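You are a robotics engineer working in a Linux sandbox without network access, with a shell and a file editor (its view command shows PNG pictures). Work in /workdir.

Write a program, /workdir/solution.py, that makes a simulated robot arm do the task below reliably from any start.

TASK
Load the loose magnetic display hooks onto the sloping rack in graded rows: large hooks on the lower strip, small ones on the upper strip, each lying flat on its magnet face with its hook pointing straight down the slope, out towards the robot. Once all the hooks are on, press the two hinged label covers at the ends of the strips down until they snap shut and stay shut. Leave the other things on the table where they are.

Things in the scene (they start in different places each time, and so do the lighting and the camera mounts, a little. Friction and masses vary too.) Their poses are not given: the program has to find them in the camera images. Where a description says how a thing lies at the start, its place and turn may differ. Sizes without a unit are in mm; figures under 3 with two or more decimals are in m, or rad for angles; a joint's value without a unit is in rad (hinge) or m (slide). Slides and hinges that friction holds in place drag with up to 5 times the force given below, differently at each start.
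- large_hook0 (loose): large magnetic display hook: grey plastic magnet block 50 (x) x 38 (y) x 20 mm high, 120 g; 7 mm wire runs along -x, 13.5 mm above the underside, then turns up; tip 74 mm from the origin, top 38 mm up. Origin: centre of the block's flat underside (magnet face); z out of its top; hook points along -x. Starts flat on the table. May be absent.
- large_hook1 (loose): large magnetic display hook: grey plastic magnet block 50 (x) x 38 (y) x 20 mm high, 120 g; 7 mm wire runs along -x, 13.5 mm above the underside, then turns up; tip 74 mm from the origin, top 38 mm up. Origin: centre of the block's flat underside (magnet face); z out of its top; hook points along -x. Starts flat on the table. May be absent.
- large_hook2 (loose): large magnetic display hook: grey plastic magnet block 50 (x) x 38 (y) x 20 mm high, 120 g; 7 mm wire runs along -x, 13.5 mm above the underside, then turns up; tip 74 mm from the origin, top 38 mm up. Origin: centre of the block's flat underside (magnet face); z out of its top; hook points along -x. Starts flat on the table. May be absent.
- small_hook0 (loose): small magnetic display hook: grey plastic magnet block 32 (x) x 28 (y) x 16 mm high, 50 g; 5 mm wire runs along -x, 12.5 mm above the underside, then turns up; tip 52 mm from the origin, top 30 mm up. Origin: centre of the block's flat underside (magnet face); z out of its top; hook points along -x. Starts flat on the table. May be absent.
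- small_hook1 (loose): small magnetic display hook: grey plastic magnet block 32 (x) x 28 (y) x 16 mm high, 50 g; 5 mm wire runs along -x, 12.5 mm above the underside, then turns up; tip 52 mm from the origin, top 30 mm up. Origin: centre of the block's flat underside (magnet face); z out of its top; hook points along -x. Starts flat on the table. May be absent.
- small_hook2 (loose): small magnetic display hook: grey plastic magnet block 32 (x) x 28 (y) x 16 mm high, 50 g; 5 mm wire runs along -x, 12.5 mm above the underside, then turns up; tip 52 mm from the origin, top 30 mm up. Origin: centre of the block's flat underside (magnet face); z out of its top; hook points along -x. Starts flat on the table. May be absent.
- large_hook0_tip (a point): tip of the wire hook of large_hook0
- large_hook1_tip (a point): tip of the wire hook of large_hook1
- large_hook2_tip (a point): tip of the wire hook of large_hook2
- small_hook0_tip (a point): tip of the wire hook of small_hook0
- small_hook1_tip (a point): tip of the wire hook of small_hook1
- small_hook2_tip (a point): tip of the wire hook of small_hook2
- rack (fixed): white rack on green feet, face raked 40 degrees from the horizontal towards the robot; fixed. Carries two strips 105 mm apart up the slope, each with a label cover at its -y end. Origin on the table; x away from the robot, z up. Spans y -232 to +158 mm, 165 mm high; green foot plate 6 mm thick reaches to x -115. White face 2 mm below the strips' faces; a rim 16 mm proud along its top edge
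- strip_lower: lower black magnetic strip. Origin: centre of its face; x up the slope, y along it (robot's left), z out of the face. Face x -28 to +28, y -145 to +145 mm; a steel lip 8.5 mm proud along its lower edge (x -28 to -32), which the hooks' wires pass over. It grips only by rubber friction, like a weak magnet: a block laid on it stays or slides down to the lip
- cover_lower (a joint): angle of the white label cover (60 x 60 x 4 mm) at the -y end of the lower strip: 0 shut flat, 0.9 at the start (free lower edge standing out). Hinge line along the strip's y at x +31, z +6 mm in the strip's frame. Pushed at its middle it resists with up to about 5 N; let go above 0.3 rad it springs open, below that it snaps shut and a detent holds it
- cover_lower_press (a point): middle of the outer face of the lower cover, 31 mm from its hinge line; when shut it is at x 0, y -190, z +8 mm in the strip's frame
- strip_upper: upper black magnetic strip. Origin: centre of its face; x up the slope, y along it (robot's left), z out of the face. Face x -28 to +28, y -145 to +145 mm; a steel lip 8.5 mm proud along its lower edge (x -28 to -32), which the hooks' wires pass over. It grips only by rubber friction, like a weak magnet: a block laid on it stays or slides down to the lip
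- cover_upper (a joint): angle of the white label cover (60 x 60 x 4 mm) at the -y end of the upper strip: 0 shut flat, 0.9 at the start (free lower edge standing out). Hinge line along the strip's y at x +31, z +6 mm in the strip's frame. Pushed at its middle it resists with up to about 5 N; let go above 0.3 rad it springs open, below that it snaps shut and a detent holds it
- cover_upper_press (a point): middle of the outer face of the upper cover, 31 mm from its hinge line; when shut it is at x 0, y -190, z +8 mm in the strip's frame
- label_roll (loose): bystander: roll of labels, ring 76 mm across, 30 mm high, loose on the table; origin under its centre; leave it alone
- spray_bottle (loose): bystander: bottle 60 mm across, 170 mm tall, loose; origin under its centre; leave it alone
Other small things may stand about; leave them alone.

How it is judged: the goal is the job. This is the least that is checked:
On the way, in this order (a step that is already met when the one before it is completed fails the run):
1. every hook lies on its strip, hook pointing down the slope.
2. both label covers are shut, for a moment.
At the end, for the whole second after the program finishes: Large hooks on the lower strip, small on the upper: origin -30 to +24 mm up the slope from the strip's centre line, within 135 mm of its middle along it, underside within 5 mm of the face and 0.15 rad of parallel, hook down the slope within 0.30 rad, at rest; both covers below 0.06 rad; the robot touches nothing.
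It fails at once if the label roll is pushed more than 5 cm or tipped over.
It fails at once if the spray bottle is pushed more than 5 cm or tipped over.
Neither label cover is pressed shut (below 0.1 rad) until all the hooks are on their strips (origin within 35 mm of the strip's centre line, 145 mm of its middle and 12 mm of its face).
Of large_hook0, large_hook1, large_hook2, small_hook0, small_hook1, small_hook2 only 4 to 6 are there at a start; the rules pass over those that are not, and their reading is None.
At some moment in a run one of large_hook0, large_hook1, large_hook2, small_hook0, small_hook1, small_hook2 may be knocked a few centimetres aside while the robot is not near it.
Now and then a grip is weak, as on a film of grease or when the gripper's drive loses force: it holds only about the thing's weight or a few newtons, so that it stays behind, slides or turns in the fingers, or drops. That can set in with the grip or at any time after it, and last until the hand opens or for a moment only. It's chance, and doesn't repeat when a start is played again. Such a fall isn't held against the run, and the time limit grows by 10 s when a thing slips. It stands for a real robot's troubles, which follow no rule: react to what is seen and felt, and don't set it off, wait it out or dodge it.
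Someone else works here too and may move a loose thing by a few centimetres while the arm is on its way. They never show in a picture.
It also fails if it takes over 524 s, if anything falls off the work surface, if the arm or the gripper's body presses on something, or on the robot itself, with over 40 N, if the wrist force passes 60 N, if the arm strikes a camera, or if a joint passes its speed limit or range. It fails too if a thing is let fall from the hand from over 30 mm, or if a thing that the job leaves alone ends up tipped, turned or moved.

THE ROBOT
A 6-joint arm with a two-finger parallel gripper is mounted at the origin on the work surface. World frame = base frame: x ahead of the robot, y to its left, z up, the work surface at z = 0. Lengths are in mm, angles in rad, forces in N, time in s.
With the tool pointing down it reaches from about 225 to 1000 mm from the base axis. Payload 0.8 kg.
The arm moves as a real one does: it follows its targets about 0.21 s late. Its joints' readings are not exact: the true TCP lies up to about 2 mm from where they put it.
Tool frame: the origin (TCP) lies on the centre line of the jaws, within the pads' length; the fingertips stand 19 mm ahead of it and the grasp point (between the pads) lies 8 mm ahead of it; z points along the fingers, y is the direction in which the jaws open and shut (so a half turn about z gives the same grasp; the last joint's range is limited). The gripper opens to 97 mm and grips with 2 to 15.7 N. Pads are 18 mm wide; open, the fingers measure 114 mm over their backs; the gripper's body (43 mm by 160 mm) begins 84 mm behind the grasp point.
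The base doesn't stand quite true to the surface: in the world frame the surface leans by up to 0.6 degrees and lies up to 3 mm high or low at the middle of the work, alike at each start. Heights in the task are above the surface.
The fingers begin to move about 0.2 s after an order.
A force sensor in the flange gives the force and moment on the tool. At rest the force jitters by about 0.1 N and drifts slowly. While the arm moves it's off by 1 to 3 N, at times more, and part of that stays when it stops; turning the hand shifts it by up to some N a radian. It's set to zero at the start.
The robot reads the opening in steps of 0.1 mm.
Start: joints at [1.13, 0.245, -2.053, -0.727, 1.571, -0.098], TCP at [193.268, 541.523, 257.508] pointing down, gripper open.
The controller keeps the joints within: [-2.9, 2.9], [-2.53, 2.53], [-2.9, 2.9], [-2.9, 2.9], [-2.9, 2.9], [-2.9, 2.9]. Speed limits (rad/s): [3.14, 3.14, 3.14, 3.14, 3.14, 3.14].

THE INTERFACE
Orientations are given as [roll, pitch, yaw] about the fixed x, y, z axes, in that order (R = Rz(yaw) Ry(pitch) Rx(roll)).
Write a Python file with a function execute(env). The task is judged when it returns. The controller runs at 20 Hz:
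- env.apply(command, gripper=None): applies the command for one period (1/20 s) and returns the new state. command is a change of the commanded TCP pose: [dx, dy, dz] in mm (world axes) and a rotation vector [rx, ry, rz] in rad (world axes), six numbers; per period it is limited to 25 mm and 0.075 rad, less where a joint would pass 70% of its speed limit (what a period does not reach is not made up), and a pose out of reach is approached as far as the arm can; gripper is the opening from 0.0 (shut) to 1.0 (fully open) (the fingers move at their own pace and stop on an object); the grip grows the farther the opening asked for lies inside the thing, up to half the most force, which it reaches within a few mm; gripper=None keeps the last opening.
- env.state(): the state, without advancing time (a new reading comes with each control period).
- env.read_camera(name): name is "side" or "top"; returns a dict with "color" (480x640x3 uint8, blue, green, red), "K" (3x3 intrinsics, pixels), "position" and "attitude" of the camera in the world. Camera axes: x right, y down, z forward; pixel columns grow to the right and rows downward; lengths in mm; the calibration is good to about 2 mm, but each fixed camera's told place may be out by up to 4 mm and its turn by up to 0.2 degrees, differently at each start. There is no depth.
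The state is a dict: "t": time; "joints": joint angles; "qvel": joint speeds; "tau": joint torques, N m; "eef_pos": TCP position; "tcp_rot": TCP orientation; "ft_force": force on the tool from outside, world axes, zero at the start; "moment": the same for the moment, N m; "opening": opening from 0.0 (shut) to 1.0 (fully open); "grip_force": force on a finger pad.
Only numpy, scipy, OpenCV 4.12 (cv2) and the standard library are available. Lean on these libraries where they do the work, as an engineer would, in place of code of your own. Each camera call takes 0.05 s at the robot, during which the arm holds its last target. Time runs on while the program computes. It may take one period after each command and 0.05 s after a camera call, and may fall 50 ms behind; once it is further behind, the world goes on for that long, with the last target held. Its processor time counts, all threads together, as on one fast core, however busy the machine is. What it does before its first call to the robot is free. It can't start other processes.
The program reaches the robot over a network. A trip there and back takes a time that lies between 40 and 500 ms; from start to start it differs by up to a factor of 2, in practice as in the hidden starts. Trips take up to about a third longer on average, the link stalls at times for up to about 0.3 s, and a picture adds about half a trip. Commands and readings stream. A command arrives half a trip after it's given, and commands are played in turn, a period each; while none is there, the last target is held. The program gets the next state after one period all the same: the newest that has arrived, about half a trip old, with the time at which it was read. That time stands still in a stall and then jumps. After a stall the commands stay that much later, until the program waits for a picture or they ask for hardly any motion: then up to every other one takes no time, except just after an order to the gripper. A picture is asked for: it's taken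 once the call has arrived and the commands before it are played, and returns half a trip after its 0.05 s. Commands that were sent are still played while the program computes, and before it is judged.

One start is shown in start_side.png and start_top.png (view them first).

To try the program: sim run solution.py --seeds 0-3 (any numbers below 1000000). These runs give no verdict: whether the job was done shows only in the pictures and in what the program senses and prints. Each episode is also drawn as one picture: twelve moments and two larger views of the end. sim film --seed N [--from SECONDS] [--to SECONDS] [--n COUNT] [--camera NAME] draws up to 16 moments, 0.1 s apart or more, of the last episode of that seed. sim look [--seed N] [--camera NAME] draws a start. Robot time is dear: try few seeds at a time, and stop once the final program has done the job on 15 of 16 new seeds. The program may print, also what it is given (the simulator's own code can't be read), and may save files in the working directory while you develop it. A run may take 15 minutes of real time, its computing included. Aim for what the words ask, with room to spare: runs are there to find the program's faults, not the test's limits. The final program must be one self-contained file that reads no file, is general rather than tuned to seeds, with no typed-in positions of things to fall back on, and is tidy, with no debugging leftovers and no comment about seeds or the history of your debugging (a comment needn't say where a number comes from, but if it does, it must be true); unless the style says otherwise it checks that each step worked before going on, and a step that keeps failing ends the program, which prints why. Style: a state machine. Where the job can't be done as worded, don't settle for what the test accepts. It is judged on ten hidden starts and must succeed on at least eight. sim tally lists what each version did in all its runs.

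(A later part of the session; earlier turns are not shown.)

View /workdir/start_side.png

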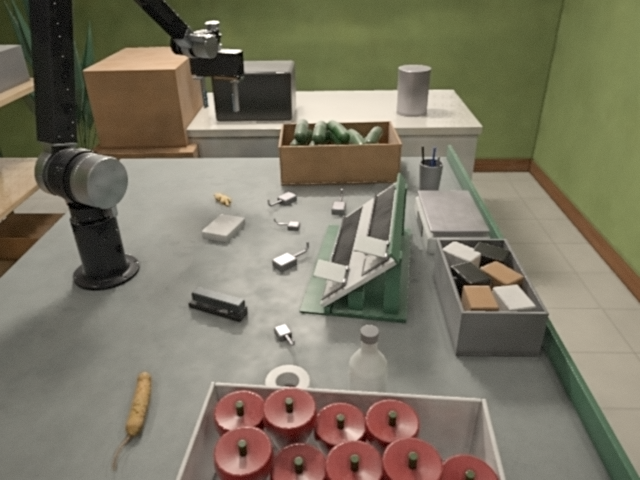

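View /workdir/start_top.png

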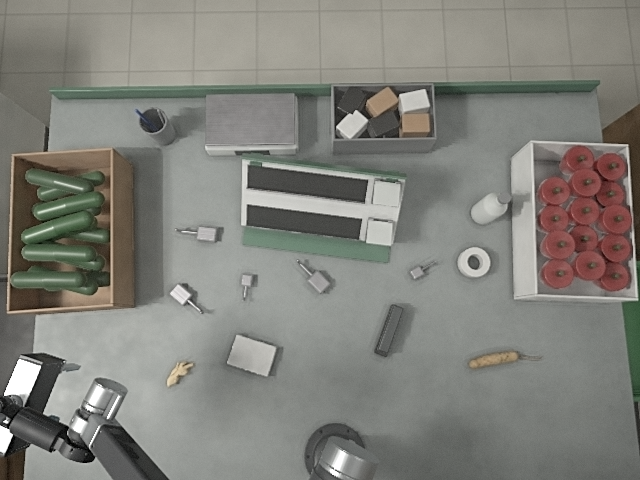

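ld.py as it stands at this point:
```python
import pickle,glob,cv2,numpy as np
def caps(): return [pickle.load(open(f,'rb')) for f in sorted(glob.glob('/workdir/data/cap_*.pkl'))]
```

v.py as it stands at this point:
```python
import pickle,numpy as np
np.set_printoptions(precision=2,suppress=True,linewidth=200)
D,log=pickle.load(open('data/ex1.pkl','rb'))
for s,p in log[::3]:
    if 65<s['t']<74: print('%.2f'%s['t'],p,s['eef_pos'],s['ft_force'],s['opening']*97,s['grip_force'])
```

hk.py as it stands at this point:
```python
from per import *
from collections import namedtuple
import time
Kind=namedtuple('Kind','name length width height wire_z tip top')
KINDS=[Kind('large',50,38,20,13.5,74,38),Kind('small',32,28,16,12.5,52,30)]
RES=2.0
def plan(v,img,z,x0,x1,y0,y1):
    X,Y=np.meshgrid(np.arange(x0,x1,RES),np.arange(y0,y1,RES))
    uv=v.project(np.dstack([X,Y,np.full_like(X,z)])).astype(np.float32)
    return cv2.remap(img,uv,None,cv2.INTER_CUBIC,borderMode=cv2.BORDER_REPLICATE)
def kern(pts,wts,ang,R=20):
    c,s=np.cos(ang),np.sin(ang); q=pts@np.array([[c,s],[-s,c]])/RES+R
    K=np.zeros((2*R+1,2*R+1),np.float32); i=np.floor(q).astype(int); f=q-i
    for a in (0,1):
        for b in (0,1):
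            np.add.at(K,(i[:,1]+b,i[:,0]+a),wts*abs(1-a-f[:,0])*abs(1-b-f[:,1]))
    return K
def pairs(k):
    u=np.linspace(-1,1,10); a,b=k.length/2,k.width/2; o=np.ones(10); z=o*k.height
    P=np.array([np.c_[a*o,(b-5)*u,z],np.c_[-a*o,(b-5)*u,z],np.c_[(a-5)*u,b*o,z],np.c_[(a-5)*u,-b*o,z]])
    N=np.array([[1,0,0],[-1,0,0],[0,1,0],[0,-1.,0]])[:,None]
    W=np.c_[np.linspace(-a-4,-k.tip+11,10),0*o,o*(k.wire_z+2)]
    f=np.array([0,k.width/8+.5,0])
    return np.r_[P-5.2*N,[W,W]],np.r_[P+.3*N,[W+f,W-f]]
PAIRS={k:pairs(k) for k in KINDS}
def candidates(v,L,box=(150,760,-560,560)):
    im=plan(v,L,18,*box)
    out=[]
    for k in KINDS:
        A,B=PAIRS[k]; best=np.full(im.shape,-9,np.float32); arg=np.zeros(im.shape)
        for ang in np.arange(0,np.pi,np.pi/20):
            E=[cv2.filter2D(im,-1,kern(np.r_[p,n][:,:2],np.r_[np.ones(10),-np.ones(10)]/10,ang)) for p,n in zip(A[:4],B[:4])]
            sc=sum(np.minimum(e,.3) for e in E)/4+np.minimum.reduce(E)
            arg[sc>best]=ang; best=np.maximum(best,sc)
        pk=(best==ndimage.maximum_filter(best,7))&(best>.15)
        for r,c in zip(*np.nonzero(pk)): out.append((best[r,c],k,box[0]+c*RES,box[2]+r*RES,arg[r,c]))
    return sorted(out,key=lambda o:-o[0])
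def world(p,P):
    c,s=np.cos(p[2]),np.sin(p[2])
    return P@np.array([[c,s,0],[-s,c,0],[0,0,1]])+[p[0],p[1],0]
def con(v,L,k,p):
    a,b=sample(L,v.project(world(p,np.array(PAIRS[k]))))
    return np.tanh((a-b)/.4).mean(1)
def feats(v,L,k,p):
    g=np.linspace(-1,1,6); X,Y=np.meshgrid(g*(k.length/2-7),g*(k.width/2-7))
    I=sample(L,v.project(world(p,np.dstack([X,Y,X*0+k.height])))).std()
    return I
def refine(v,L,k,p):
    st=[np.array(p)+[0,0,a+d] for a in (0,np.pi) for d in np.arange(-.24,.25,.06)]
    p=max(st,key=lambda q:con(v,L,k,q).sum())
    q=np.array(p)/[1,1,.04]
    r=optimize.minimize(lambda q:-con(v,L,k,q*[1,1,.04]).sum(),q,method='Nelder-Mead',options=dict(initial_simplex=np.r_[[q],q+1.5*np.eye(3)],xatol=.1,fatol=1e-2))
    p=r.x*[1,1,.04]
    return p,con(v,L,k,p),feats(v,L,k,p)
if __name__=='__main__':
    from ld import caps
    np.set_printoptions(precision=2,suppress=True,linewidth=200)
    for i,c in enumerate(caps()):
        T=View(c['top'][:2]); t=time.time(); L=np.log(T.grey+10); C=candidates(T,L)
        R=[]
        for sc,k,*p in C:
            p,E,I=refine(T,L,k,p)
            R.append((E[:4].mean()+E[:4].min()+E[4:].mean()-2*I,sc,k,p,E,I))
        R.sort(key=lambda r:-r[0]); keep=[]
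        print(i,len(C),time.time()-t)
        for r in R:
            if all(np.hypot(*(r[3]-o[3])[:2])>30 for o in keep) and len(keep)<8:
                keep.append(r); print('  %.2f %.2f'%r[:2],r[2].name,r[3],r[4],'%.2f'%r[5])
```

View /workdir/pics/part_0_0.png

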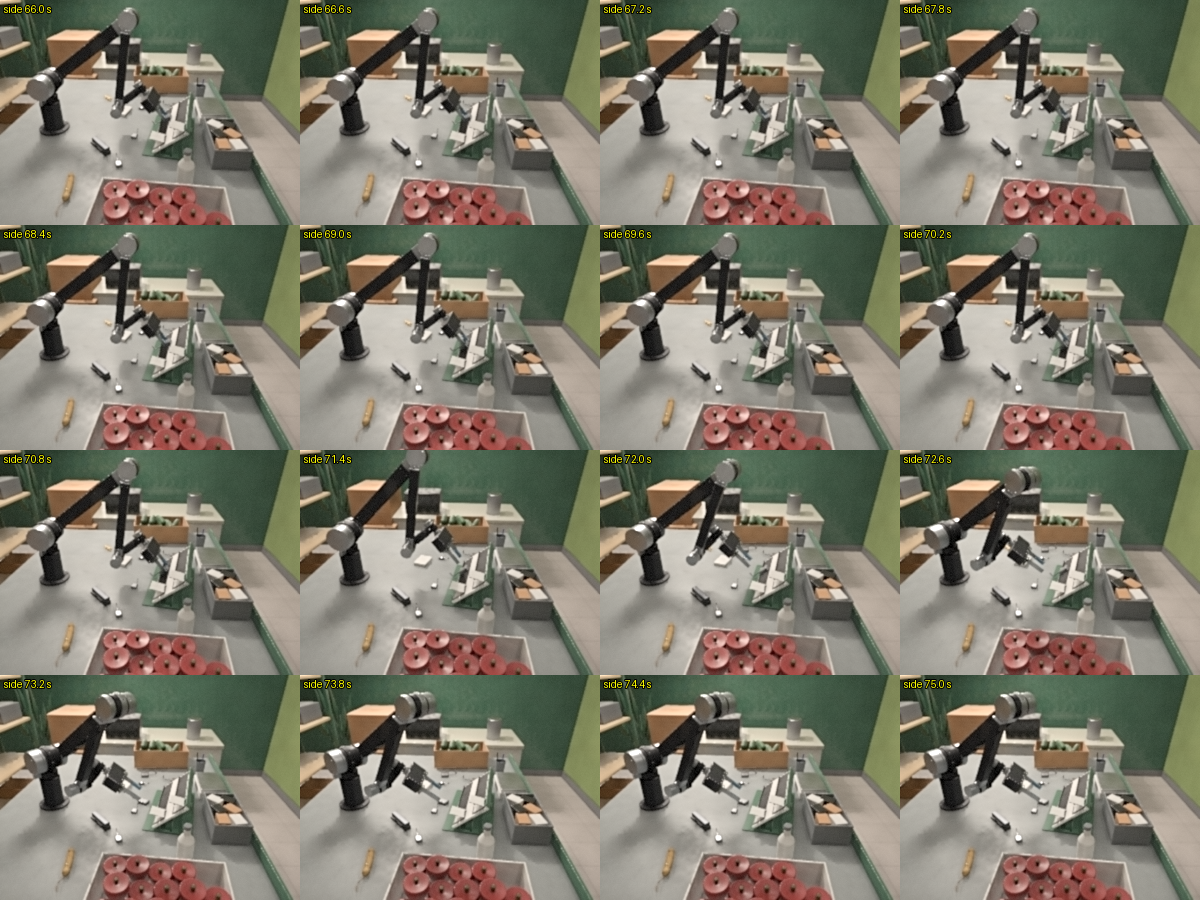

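```bash
cd /workdir; sim film --seed 0 --from 72.4 --to 73.5 --n 12 --camera top; python3 -c "
import cv2;i=cv2.imread('pics/part_0_1.png');print(i.shape if i is not None else None)"; ls pics
```

```text
picture: /workdir/pics/part_1_0.png
None
film_17_0.png
look_1.png
look_2.png
look_3.png
m0.png
m1.png
m2.png
m3.png
part_0_0.png
part_1_0.png
z.png
z2.png
[ WARN:0@0.006] global loadsave.cpp:275 findDecoder imread_('pics/part_0_1.png'): can't open/read file: check file path/integrity
```

View /workdir/pics/part_1_0.png

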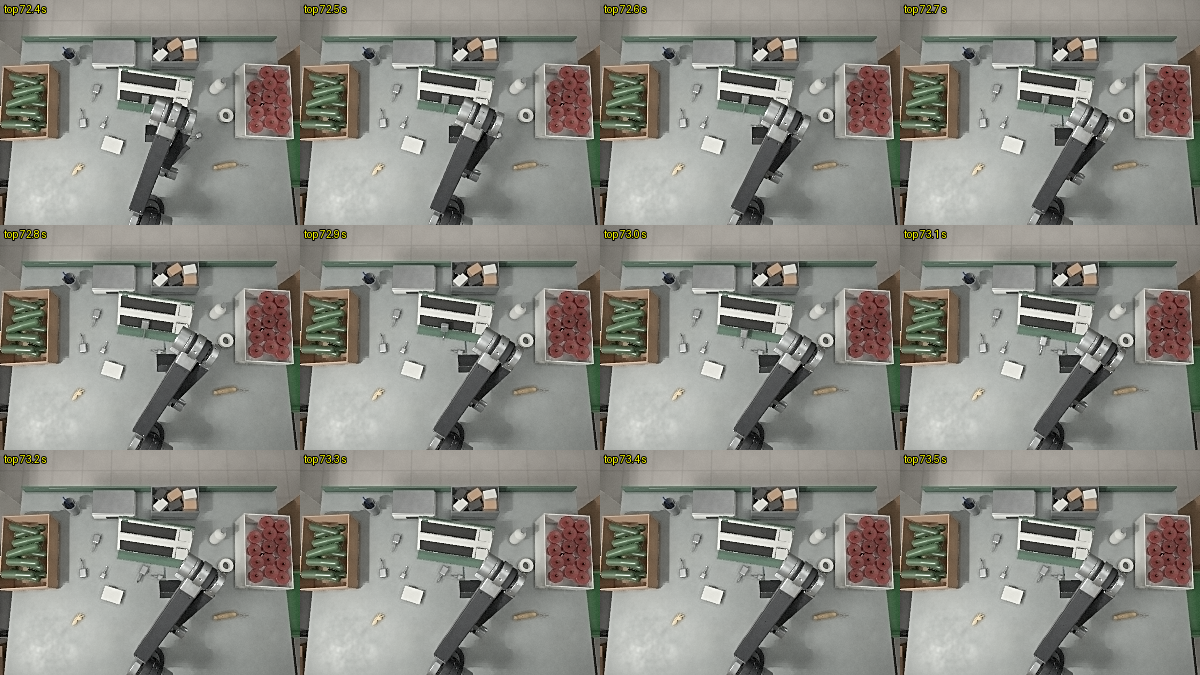

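```bash
cd /workdir; cat > v.py <<'E'
from hk import *
from ld import caps
import hk
np.set_printoptions(precision=1,suppress=True,linewidth=200)
C=caps(); hk.RES=1.
for name,z,box in (('carrot',15,(170,290,-560,-340)),('ginger',10,(140,270,310,440))):
    ims=[]
    for c in C:
        T=View(c['top']); im=plan(T,np.ascontiguousarray(T.bgr[...,2]-T.bgr[...,0]),z,*box); im=im-np.median(im)
        m=im>im.max()*.5; ims.append(ndimage.center_of_mass(m)[::-1])
    a=np.array(ims); print(name,(a-np.median(a,0)).T)
hk.RES=2.
T=View(C[3]['top']);S=View(C[3]['side'])
im=plan(T,T.bgr,0,-100,950,-800,800); im=np.ascontiguousarray(im.transpose(1,0,2)[::-1,::-1]).clip(0,255).astype(np.uint8)
im=cv2.resize(im,None,fx=2,fy=2)
for y in range(-700,800,100): cv2.line(im,(800-y,0),(800-y,1050),(255,0,0)); cv2.putText(im,str(y),(800-y,12),0,.5,(0,0,255))
for x in range(0,900,100): cv2.line(im,(0,950-x),(1600,950-x),(255,0,0)); cv2.putText(im,str(x),(0,950-x),0,.5,(0,0,255))
cv2.imwrite('pics/z.png',im)
E
python3 v.py
```

View /workdir/pics/z.png

```text
carrot [[   5.8  -18.9   -2.     3.1   -1.6   41.    -4.5    9.4   -4.4   -0.6   -0.4    4.7    2.8   51.4    0.4   -0.5]
 [   0.1  -57.6    4.9    1.2    1.5 -115.2   -0.1 -109.3   -1.9   -2.    -0.7    1.2    0.2 -126.9    0.9    1.1]]
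ginger [[  4.8  43.6  -4.    3.1  -0.3  -3.4  -2.3  -1.7  -6.6   0.3   0.3   5.3   2.1   1.2  -1.5  -2.9]
 [  0.1 -62.3   5.4   1.3  -0.1  -4.5  -2.8  -4.3  -2.1  -2.9  -1.1   0.6   0.5   0.2   0.4   0.6]]
```

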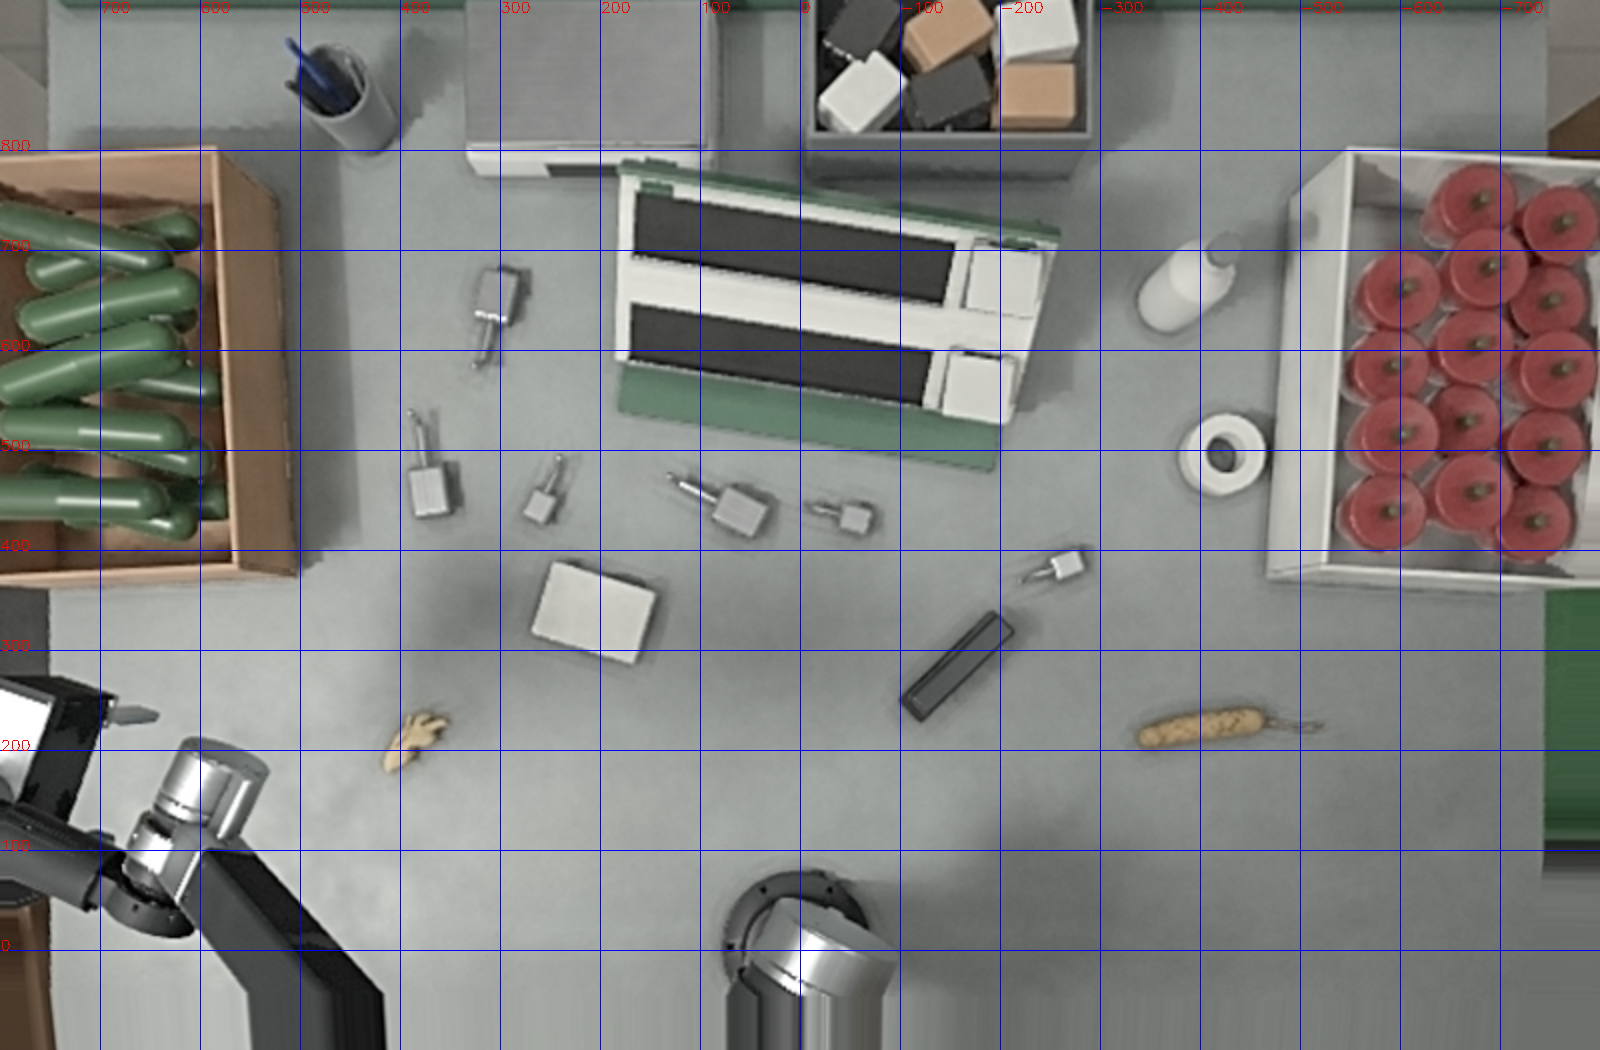

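```bash
cd /workdir; cat > v.py <<'E'
from hk import *
from ld import caps
import hk
np.set_printoptions(precision=1,suppress=True,linewidth=200)
C=caps(); hk.RES=.5; ims=[];out=[]
for c in C:
    T=View(c['top'][:2]); im=plan(T,T.bgr,10,-100,110,-110,110); ims.append(np.ascontiguousarray(im.transpose(1,0,2)[::-1,::-1]).clip(0,255).astype(np.uint8))
    a=np.radians(np.arange(-35,95,2.)); d=np.c_[np.cos(a),np.sin(a)]; r=np.arange(60,92,.25)
    P=d[:,None]*r[:,None]; pr=sample(np.log(T.grey+10),T.project(np.dstack([P,np.full(P.shape[:2],10)])))
    g=ndimage.gaussian_filter1d(pr,6,axis=1,order=1); E=d*r[g.argmax(1)][:,None]
    f=optimize.least_squares(lambda q:np.hypot(*(E-q[:2]).T)-q[2],[0,0,75],loss='cauchy',f_scale=.7); out.append([*f.x,np.median(abs(f.fun))])
print(np.array(out).T)
cv2.imwrite('pics/z.png',np.vstack([np.hstack(ims[i:i+4]) for i in range(0,16,4)]))
E
python3 v.py
```

View /workdir/pics/z.png

```text
[[ 6.5  1.8  1.1  4.2  1.6  0.7 -0.2  0.3 -4.   2.5  3.2  6.9  4.4  4.3  0.3 -1.2]
 [-0.  -2.6  7.6  0.6  1.1 -3.1  1.1 -2.3 -3.1 -0.9  0.9  1.8  1.2  4.4  2.6  2.2]
 [74.6 74.3 73.1 75.9 74.4 74.4 74.2 74.2 75.9 74.5 73.8 74.7 74.  72.9 74.6 74.4]
 [ 0.3  0.2  0.3  0.4  0.4  0.3  0.2  0.4  0.3  0.4  0.2  0.4  0.3  0.3  0.2  0.2]]
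```

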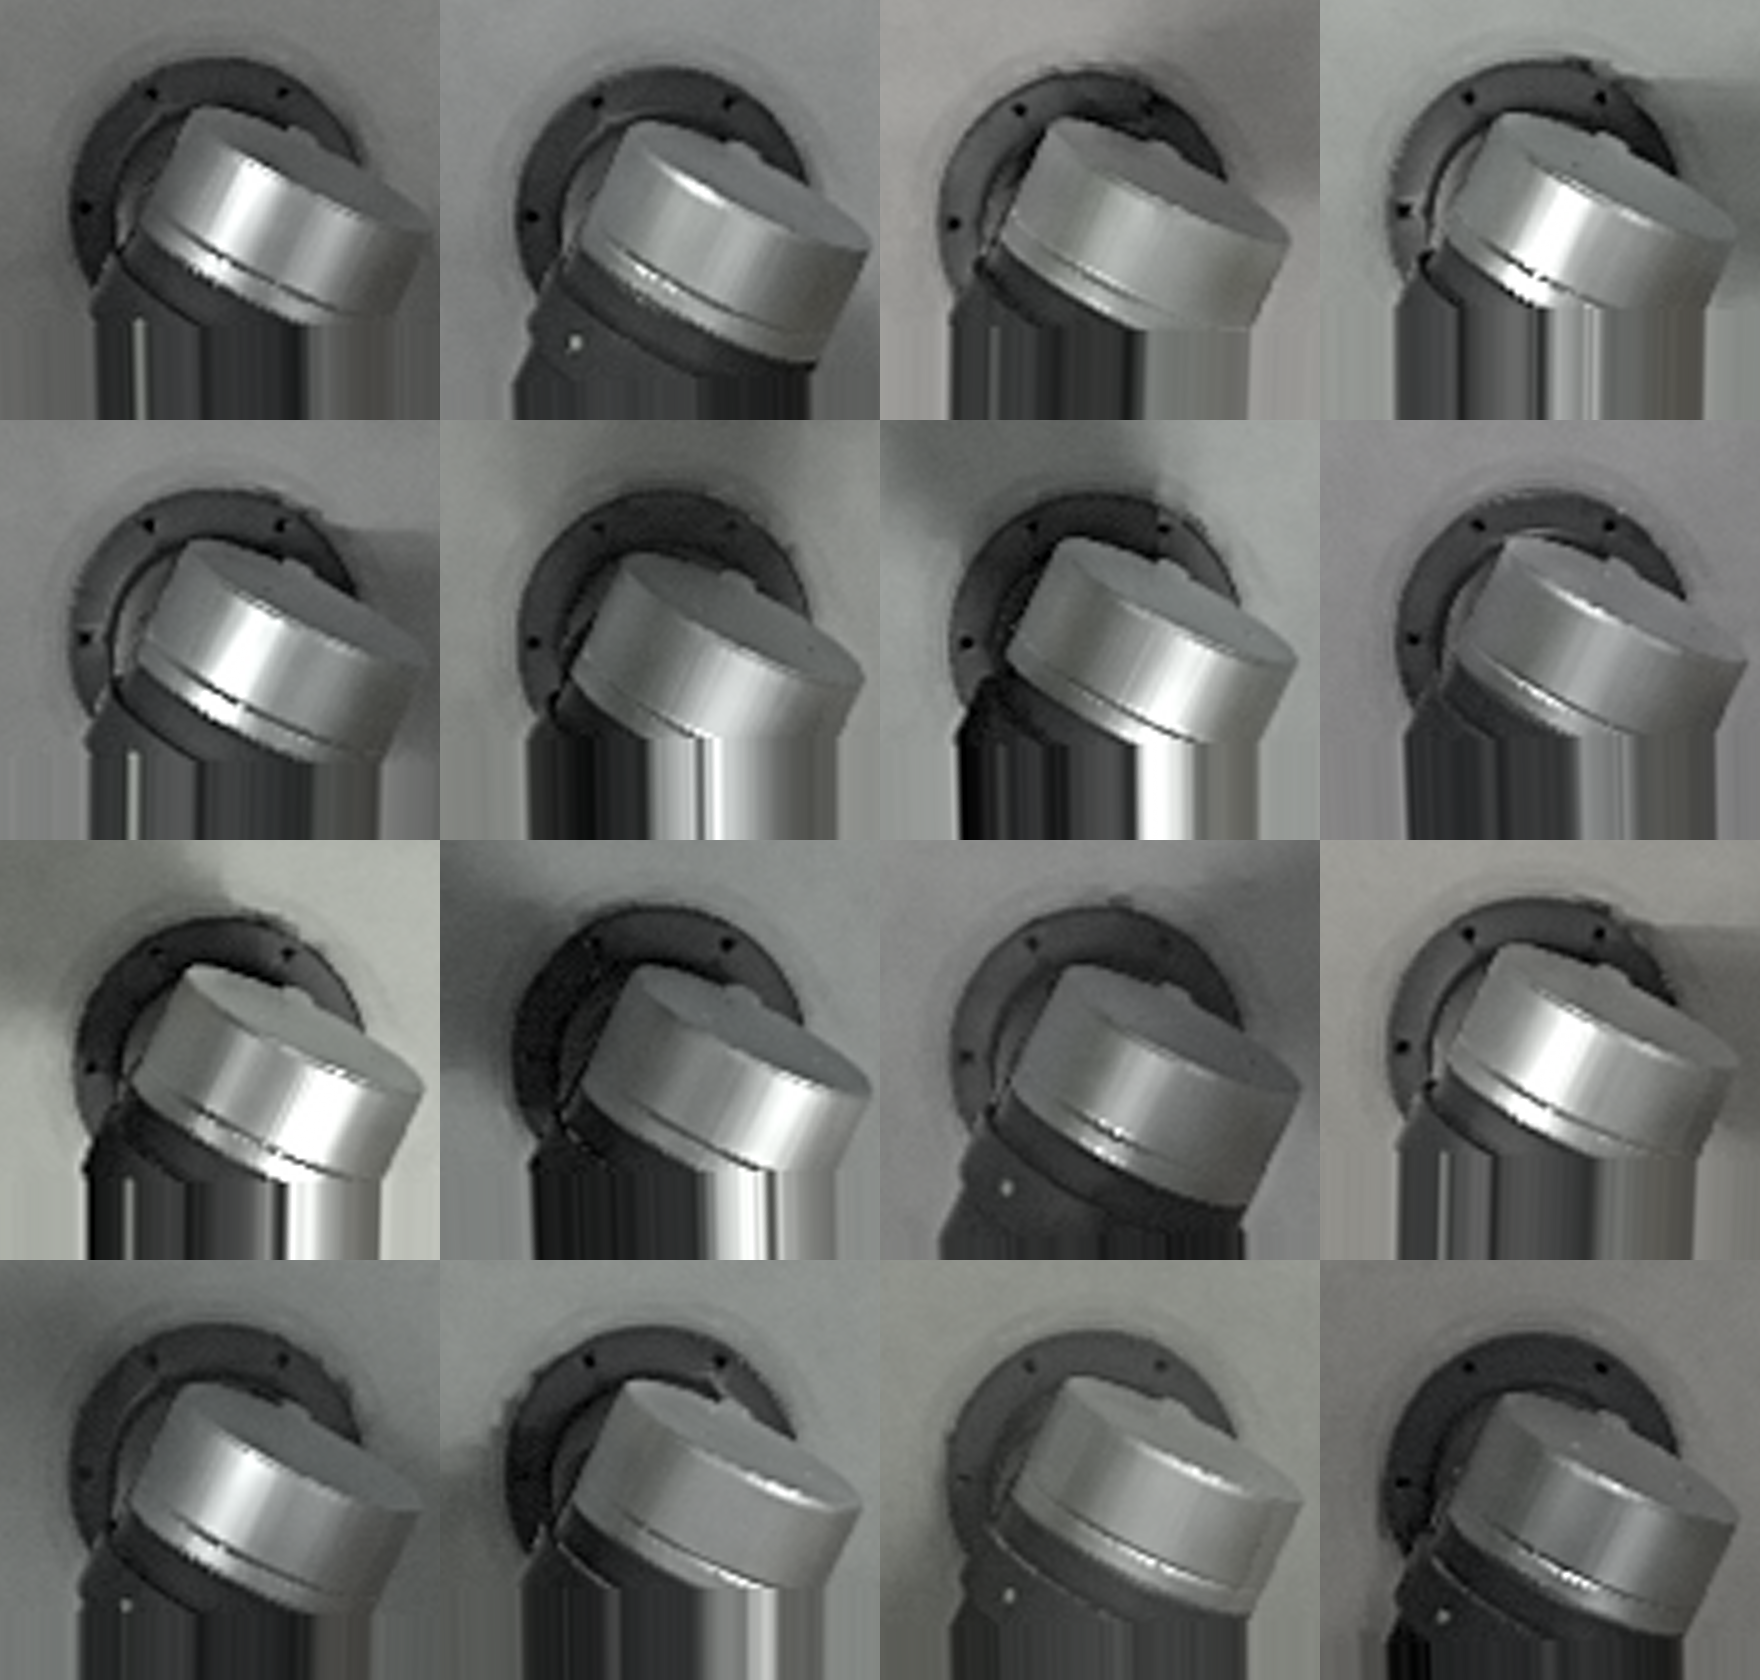

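```bash
cd /workdir; cat > p_head.py <<'E'
"""Load magnetic display hooks onto the sloping rack, then press its label covers shut.

A state machine (class Job) surveys the scene with the arm parked, moves one hook, and
surveys again, so hooks that slip, drop or are knocked away are simply found anew.
Things are located by fitting their outlines to the camera images; every move that may
end in contact is made under force guard. Units: mm, rad, N, s.
"""
import itertools
from collections import Counter, namedtuple

import cv2
import numpy as np
from scipy import ndimage, optimize
from scipy.spatial.transform import Rotation

# ---- The robot ----
PERIOD = 0.05
FULL_OPENING = 97.0
TIP = 19.0                  # fingertips ahead of the TCP
PAD_WIDTH = 18.0
FINGER_THICKNESS = 8.5
BODY = (43.0, 160.0)        # the gripper's body, across and along the jaw direction
SHOULDER_OFFSET = 56.0      # the tool's sideways offset from the plane of the first joint
WRIST_RANGE = 2.85          # usable range of the last joint
BASE_RADIUS = 75.0          # the round plate that the robot stands on

# ---- The things ----
RAKE = np.radians(40)
STRIP_HEIGHT = 55.0         # centre of the lower strip above the table
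STRIP_PITCH = 105.0
STRIP_HALF = (28.0, 145.0)
COVER_Y = -190.0
COVER_FACE = 8.0            # outer face of a shut cover above the strip's face
COVER_OPEN = 0.9
BOTTLE_RADIUS, BOTTLE_HEIGHT = 30.0, 170.0

# row: its strip's centre line up the slope; seat and slots: where on that strip it is laid
Kind = namedtuple("Kind", "name length width height wire wire_z tip top row seat slots")
LARGE = Kind("large", 50, 38, 20, 7, 13.5, 74, 38, 0.0, 6.0, (95, 15, -65))
SMALL = Kind("small", 32, 28, 16, 5, 12.5, 52, 30, STRIP_PITCH, 0.0, (55, -25, -105))
KINDS = (LARGE, SMALL)

# ---- Motion ----
TRAVEL_HEIGHT = 215.0       # TCP height that clears the rack and the bottle
HOVER = 48.0                # clears the hooks and the other low things
LEAD = 2.2                  # a guarded move's target is never further ahead of the arm
GAP = 2.5                   # fingertips above the surface while gripping


class Failure(Exception):
    """The job cannot go on; the message says why."""


def wrap(angle):
    return (angle + np.pi) % (2 * np.pi) - np.pi


def grid(*axes):
    """Every combination of the axes' values, one to a row."""
    return np.stack(np.meshgrid(*axes, indexing="ij"), -1).reshape(-1, len(axes)).astype(float)


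def lay(points, poses):
    """Points of a thing (..., 3) laid at planar poses (n, 3: x, y, yaw) -> (n, ..., 3)."""
    points = np.asarray(points, float)
    x, y, yaw = np.atleast_2d(poses).T.reshape((3, -1) + (1,) * (points.ndim - 1))
    c, s = np.cos(yaw), np.sin(yaw)
    u, v, w = np.moveaxis(points, -1, 0)
    return np.stack([x + c * u - s * v, y + s * u + c * v, w + 0 * x], -1)


class Surface:
    """A plane to lie on: the table, or the rack's face with the lower strip's frame."""

    def __init__(self, origin=(0, 0, 0), yaw=0.0, rake=0.0):
        self.origin, self.yaw = np.array(origin, float), yaw
        self.axes = Rotation.from_euler("ZY", [yaw, -rake]).as_matrix()
        self.normal = self.axes[:, 2]
        self.lean = -rake * self.axes[:, 1]

    def world(self, points):
        return np.asarray(points, float) @ self.axes.T + self.origin

    def local(self, points):
        return (np.asarray(points, float) - self.origin) @ self.axes


TABLE = Surface()
Hook = namedtuple("Hook", "kind surface pose score")
Grasp = namedtuple("Grasp", "hook along across opening cost")

E
cat > p_vis.py <<'E'

# ======================================== Vision ========================================

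class View:
    """One camera picture with its calibration."""

    def __init__(self, frame, shift=(0, 0, 0)):
        self.color = frame["color"].astype(np.float32)
        self.shade = np.log(self.color.mean(2) + 10)
        self.position = np.asarray(frame["position"], float) + shift
        axes = Rotation.from_euler("xyz", frame["attitude"]).as_matrix()
        self.matrix = np.asarray(frame["K"]) @ axes.T

    def project(self, points):
        q = (points - self.position) @ self.matrix.T
        return q[..., :2] / q[..., 2:]

    def sample(self, points, image=None):
        u, v = np.moveaxis(self.project(points), -1, 0)
        image = self.shade if image is None else image
        return ndimage.map_coordinates(image, [v, u], order=1, mode="nearest")

    def contrast(self, pairs, scale=0.4):
        """How much brighter (-1 to 1) the first of each pair of points (..., 2, 3) is."""
        shade = self.sample(pairs)
        return np.tanh((shade[..., 0] - shade[..., 1]) / scale)


def polish(score, pose, steps):
    """Climb to the nearest maximum of score(poses); returns the pose and its score."""
    pose, steps = np.asarray(pose, float), np.asarray(steps, float)
    simplex = np.vstack([np.zeros(len(pose)), np.eye(len(pose))])
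    best = optimize.minimize(lambda q: -score((pose + q * steps)[None])[0], simplex[0],
                             method="Nelder-Mead",
                             options=dict(initial_simplex=simplex, xatol=0.05, fatol=1e-3))
    return pose + best.x * steps, -best.fun


def search(score, poses, steps):
    """The best of the poses, polished."""
    scores = np.concatenate([score(part) for part in np.array_split(poses, len(poses) // 4000 + 1)])
    return polish(score, poses[scores.argmax()], steps)


def straddle(start, end, ahead, behind, count=10):
    """Pairs of points on either side of a line, set off from it by ahead and behind."""
    line = np.linspace(start, end, count)
    return np.stack([line + ahead, line + behind], 1)


def camera_shift(top):
    """Correction of the top camera's place that puts the robot's base plate at the origin."""
    angle = np.radians(np.arange(-35, 95, 2.0))
    ray = np.c_[np.cos(angle), np.sin(angle), 0 * angle]
    pairs = np.stack([ray * (BASE_RADIUS + 1.5), ray * (BASE_RADIUS - 1.5)], 1)
    span = np.arange(-10, 10.5, 1.0)
    centre, score = search(lambda p: top.contrast(pairs + np.c_[p, 0 * p[:, 0]][:, None, None]).mean(1),
                           grid(span, span), (1, 1))
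    return np.r_[-centre, 0] if score > 0.2 else np.zeros(3)


def find_rack(top):
    """Fit the two black strips on the white face."""
    slope = Surface((0, 0, STRIP_HEIGHT), 0, RAKE)
    a, b = STRIP_HALF

    def scorer(reach, count):
        up, left = np.array([reach, 0, 0]), np.array([0, reach, 0])
        pairs = slope.world(np.concatenate([
            lines for row in (0, STRIP_PITCH) for lines in (
                straddle((row + a, -135, 0), (row + a, 95, 0), up, -up, 2 * count),
                straddle((row - 16, b, 0), (row + 18, b, 0), left, -left, count),
                straddle((row - 16, -b, 0), (row + 18, -b, 0), -left, left, count))]))
        return lambda poses: top.contrast(lay(pairs, poses), 1.0).mean(1)

    poses = grid(np.arange(420, 760, 6), np.arange(-350, 351, 8), np.arange(-0.48, 0.49, 0.04))
    pose, _ = search(scorer(6, 3), poses, (3, 3, 0.02))
    pose, score = polish(scorer(2, 12), pose, (2, 2, 0.01))
    if score < 0.4:
        raise Failure("the rack is not to be seen")
    return Surface((pose[0], pose[1], STRIP_HEIGHT), pose[2], RAKE)


def rack_coordinates(rack, points):
    """World points in the level frame under the lower strip's centre (x away, y left)."""
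    return lay(np.asarray(points, float) - rack.origin * (1, 1, 0), (0, 0, -rack.yaw))[0]


def under_rack(rack, points, front=-30.0):
    x, y, _ = np.moveaxis(rack_coordinates(rack, points), -1, 0)
    return (x > front) & (x < 260) & (y > -245) & (y < 170)


def find_bottle(top, rack):
    """Centre of the bottle's foot, from its round foot, its flanks and its cap."""
    def ring(radius, z, angles):
        ray = np.c_[np.cos(angles), np.sin(angles), 0 * angles]
        return np.stack([ray * (radius - 2), ray * (radius + 2)], 1) + (0, 0, z)

    r, out = BOTTLE_RADIUS, np.array([0, 2.0, 0])
    parts = np.array([ring(r, 2, np.linspace(1.9, 2 * np.pi - 1.9, 8)),
                      straddle((0, r, 10), (0, r, 110), -out, out, 8),
                      straddle((0, -r, 10), (0, -r, 110), out, -out, 8),
                      ring(14, BOTTLE_HEIGHT, np.linspace(0, 2 * np.pi, 8, endpoint=False))])

    def score(places):
        away = places - top.position[:2]
        poses = np.c_[places, np.arctan2(away[:, 1], away[:, 0])]
        edges = np.abs(top.contrast(lay(parts, poses), 0.15)).mean(2)
        ground = lay(parts[:3, :, :1] * (0.6, 0.6, 1), poses)
        mottle = np.abs(np.diff(top.sample(ground)[..., 0], axis=2)).mean((1, 2))
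        return edges.mean(1) + edges.min(1) - 6 * mottle

    places = grid(np.arange(250, 760, 3), np.arange(-520, 521, 3))
    places = places[~under_rack(rack, np.c_[places, 0 * places[:, 0]], -80)]
    return search(score, places, (2, 2))


def hook_pairs(kind):
    """Bright and dark points across the four edges of a block's top and both sides of its wire."""
    a, b, h, z = kind.length / 2, kind.width / 2, kind.height, kind.wire_z + 2
    x, y, _ = np.eye(3)
    edges = [straddle((s * a, 5 - b, h), (s * a, b - 5, h), -5.2 * s * x, 0.3 * s * x) for s in (1, -1)]
    edges += [straddle((5 - a, s * b, h), (a - 5, s * b, h), -5.2 * s * y, 0.3 * s * y) for s in (1, -1)]
    edges += [straddle((-a - 4, 0, z), (11 - kind.tip, 0, z), 0, s * (kind.wire / 2 + 1.6) * y)
              for s in (1, -1)]
    return np.array(edges)


def block_candidates(top, rack, kind):
    """Poses (up to a half turn) at which the table shows a dark-rimmed patch of a block's size."""
    cell, half = 2.0, 18
    xs, ys = np.arange(200, 780, cell), np.arange(-530, 531, cell)
    points = grid(xs, ys, [kind.height]).reshape(len(xs), len(ys), 3)
    plan = top.sample(points).astype(np.float32)
    yaws, scores = np.arange(0, np.pi, np.pi / 20), []
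    bins = (np.arange(-half, half + 2) - 0.5) * cell
    for pairs in lay(hook_pairs(kind)[:4], grid([0], [0], yaws)):
        edges = []
        for edge in pairs:
            bright, dark = (np.histogram2d(*edge[:, i, :2].T, bins)[0] for i in (0, 1))
            edges.append(cv2.filter2D(plan, -1, (bright - dark) / len(edge)))
        scores.append(np.minimum(edges, 0.3).mean(0) + np.min(edges, 0))
    best, turn = np.max(scores, 0), np.argmax(scores, 0)
    peak = (best == ndimage.maximum_filter(best, 7)) & (best > 0.25) & ~under_rack(rack, points)
    return np.c_[points[peak][:, :2], yaws[turn[peak]]]


def distinct(hooks, spacing=26):
    """The best of each group of fits that claim the same place."""
    kept = []
    for hook in sorted(hooks, key=lambda h: -h.score):
        if all(np.linalg.norm(centre_of(hook) - centre_of(other)) > spacing for other in kept):
            kept.append(hook)
    return kept


def centre_of(hook):
    return hook.surface.world((*hook.pose[:2], 0))


def find_table_hooks(top, rack):
    """Hooks lying flat on the table, best fit first."""
    found = []
    for kind in KINDS:
        pairs = hook_pairs(kind)
        face = grid(*(np.linspace(-1, 1, 5) * (size / 2 - 7) for size in (kind.length, kind.width)),
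                    [kind.height])
        turns = grid([0], [0], np.add.outer([0, np.pi], np.arange(-0.24, 0.25, 0.06)).ravel())
        for start in block_candidates(top, rack, kind):
            pose, _ = search(lambda p: top.contrast(lay(pairs, p)).mean((1, 2)),
                             start + turns, (1.5, 1.5, 0.06))
            edges = top.contrast(lay(pairs, pose))[0].mean(1)
            block, wire = edges[:4], edges[4:]
            score = (block.mean() + block.min() + wire.mean() + 2 * min(wire.min() - 0.1, 0)
                     - 2 * top.sample(lay(face, pose)).std())
            found.append(Hook(kind, TABLE, pose, score))
    return distinct(found)

E
cat p_head.py p_vis.py > vis.py; cat > v.py <<'E'
from vis import *
from ld import caps
import time
np.set_printoptions(precision=2,suppress=True,linewidth=200)
ims=[]
for i,c in enumerate(caps()):
    t=time.process_time(); f=c['top'][0]; sh=camera_shift(View(f)); T=View(f,sh); rk=find_rack(T); t1=time.process_time(); b=find_bottle(T,rk); t2=time.process_time(); H=find_table_hooks(T,rk)
    print(i,sh[:2],rk.origin[:2],'%.3f'%rk.yaw,b[0],'%.2f'%b[1],' '.join('%s%.2f'%(h.kind.name[0],h.score) for h in H[:8]),'t %.1f %.1f %.1f'%(t1-t,t2-t1,time.process_time()-t2))
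    im=f['color'].copy(); cv2.circle(im,T.project(np.r_[b[0],0]).astype(int),3,(0,0,255),-1)
    for r in(0,105): cv2.polylines(im,[T.project(rk.world([[r+28,145,0],[r+28,-145,0],[r-28,-145,0],[r-28,145,0]])).round().astype(int)],1,(0,0,255))
    ims.append(im[120:340,120:570])
cv2.imwrite('pics/z.png',np.vstack([np.hstack(ims[i:i+4]) for i in range(0,16,4)]))
E
python3 v.py
```

View /workdir/pics/z.png

```text
0 [-4.48  0.3 ] [572.09  26.96] -0.137 [ 644.42 -412.23] 1.39 l2.80 s2.35 l2.32 s2.27 l2.14 s0.76 s0.69 s0.64 t 0.6 0.4 1.2
1 [0.75 2.81] [586.62  62.12] -0.010 [ 659.62 -392.61] 1.13 s2.18 l2.17 l1.92 l1.78 s1.68 s0.71 s0.66 s0.66 t 0.5 0.3 1.2
2 [ 2.64 -6.76] [570.32  32.58] 0.085 [ 626.16 -360.17] 1.38 s2.36 s2.28 l2.23 l1.99 s1.97 s0.84 s0.81 s0.67 t 0.5 0.3 1.2
3 [-3.93 -0.46] [577.25  18.97] -0.160 [ 638.06 -365.83] 1.26 l2.32 s2.22 s2.22 l1.93 s1.86 l1.46 s0.83 s0.53 t 0.5 0.3 1.2
4 [ 0.71 -0.86] [569.77 -39.7 ] -0.090 [ 664.53 -382.5 ] 0.98 l2.41 s2.05 l1.77 s1.74 l1.73 s0.66 s0.62 s0.60 t 0.5 0.3 1.2
5 [2.   3.13] [570.57   2.34] -0.057 [ 650.94 -414.64] 1.10 l2.51 l2.30 s2.27 s1.99 l1.93 s1.80 s0.98 s0.48 t 0.5 0.3 1.2
6 [ 2.59 -0.94] [587.79 115.45] -0.146 [ 621.9  -415.79] 1.16 l2.14 l1.92 s1.91 s1.87 l1.74 s1.73 s0.84 s0.55 t 0.5 0.3 1.2
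7 [1.77 2.42] [557.34  99.42] -0.098 [ 670.18 -425.94] 1.27 l2.06 s1.91 l1.79 s1.68 s0.74 l0.57 s0.52 s0.45 t 0.5 0.3 1.2
8 [5.18 1.92] [534.38 -56.88] -0.151 [ 676.68 -409.36] 1.20 s2.32 l2.07 l1.99 s1.92 s0.52 s0.49 s0.48 s0.47 t 0.5 0.3 1.2
9 [0.03 0.99] [565.36 205.15] 0.044 [ 624.31 -378.64] 1.27 l2.45 l2.37 l2.36 s2.19 s2.05 s1.14 s0.48 s0.35 t 0.5 0.3 1.2
10 [-0.01 -0.54] [589.14  74.29] -0.128 [ 580.57 -381.12] 1.18 l2.21 s2.16 l2.09 s1.65 s1.50 s0.48 s0.47 s0.34 t 0.5 0.3 1.1
11 [-5.33 -1.59] [579.77  61.84] 0.039 [ 596.07 -389.9 ] 1.31 l2.58 s2.27 l2.16 l2.14 s2.06 s2.04 s0.62 s0.50 t 0.5 0.3 1.1
12 [-1.52 -1.07] [583.86  54.36] -0.092 [ 660.91 -402.56] 1.20 l2.81 l2.54 l2.38 s2.31 s2.30 s0.52 s0.37 s0.29 t 0.5 0.3 1.1
13 [-0.39 -3.46] [561.85  75.3 ] -0.120 [ 628.65 -405.84] 1.17 l2.61 l2.49 l2.04 s1.40 s1.38 s1.10 s1.05 s0.54 t 0.5 0.3 1.2
14 [ 1.67 -2.48] [583.08  26.15] -0.148 [ 674.02 -383.93] 1.06 s2.62 l2.62 l2.60 l2.27 s0.95 s0.82 s0.70 s0.57 t 0.5 0.3 1.2
15 [ 3.7  -2.32] [582.48  37.17] 0.068 [ 670.71 -391.43] 0.91 l2.44 s2.42 l2.41 s2.28 l2.09 s2.04 l0.70 s0.68 t 0.5 0.3 1.3
```

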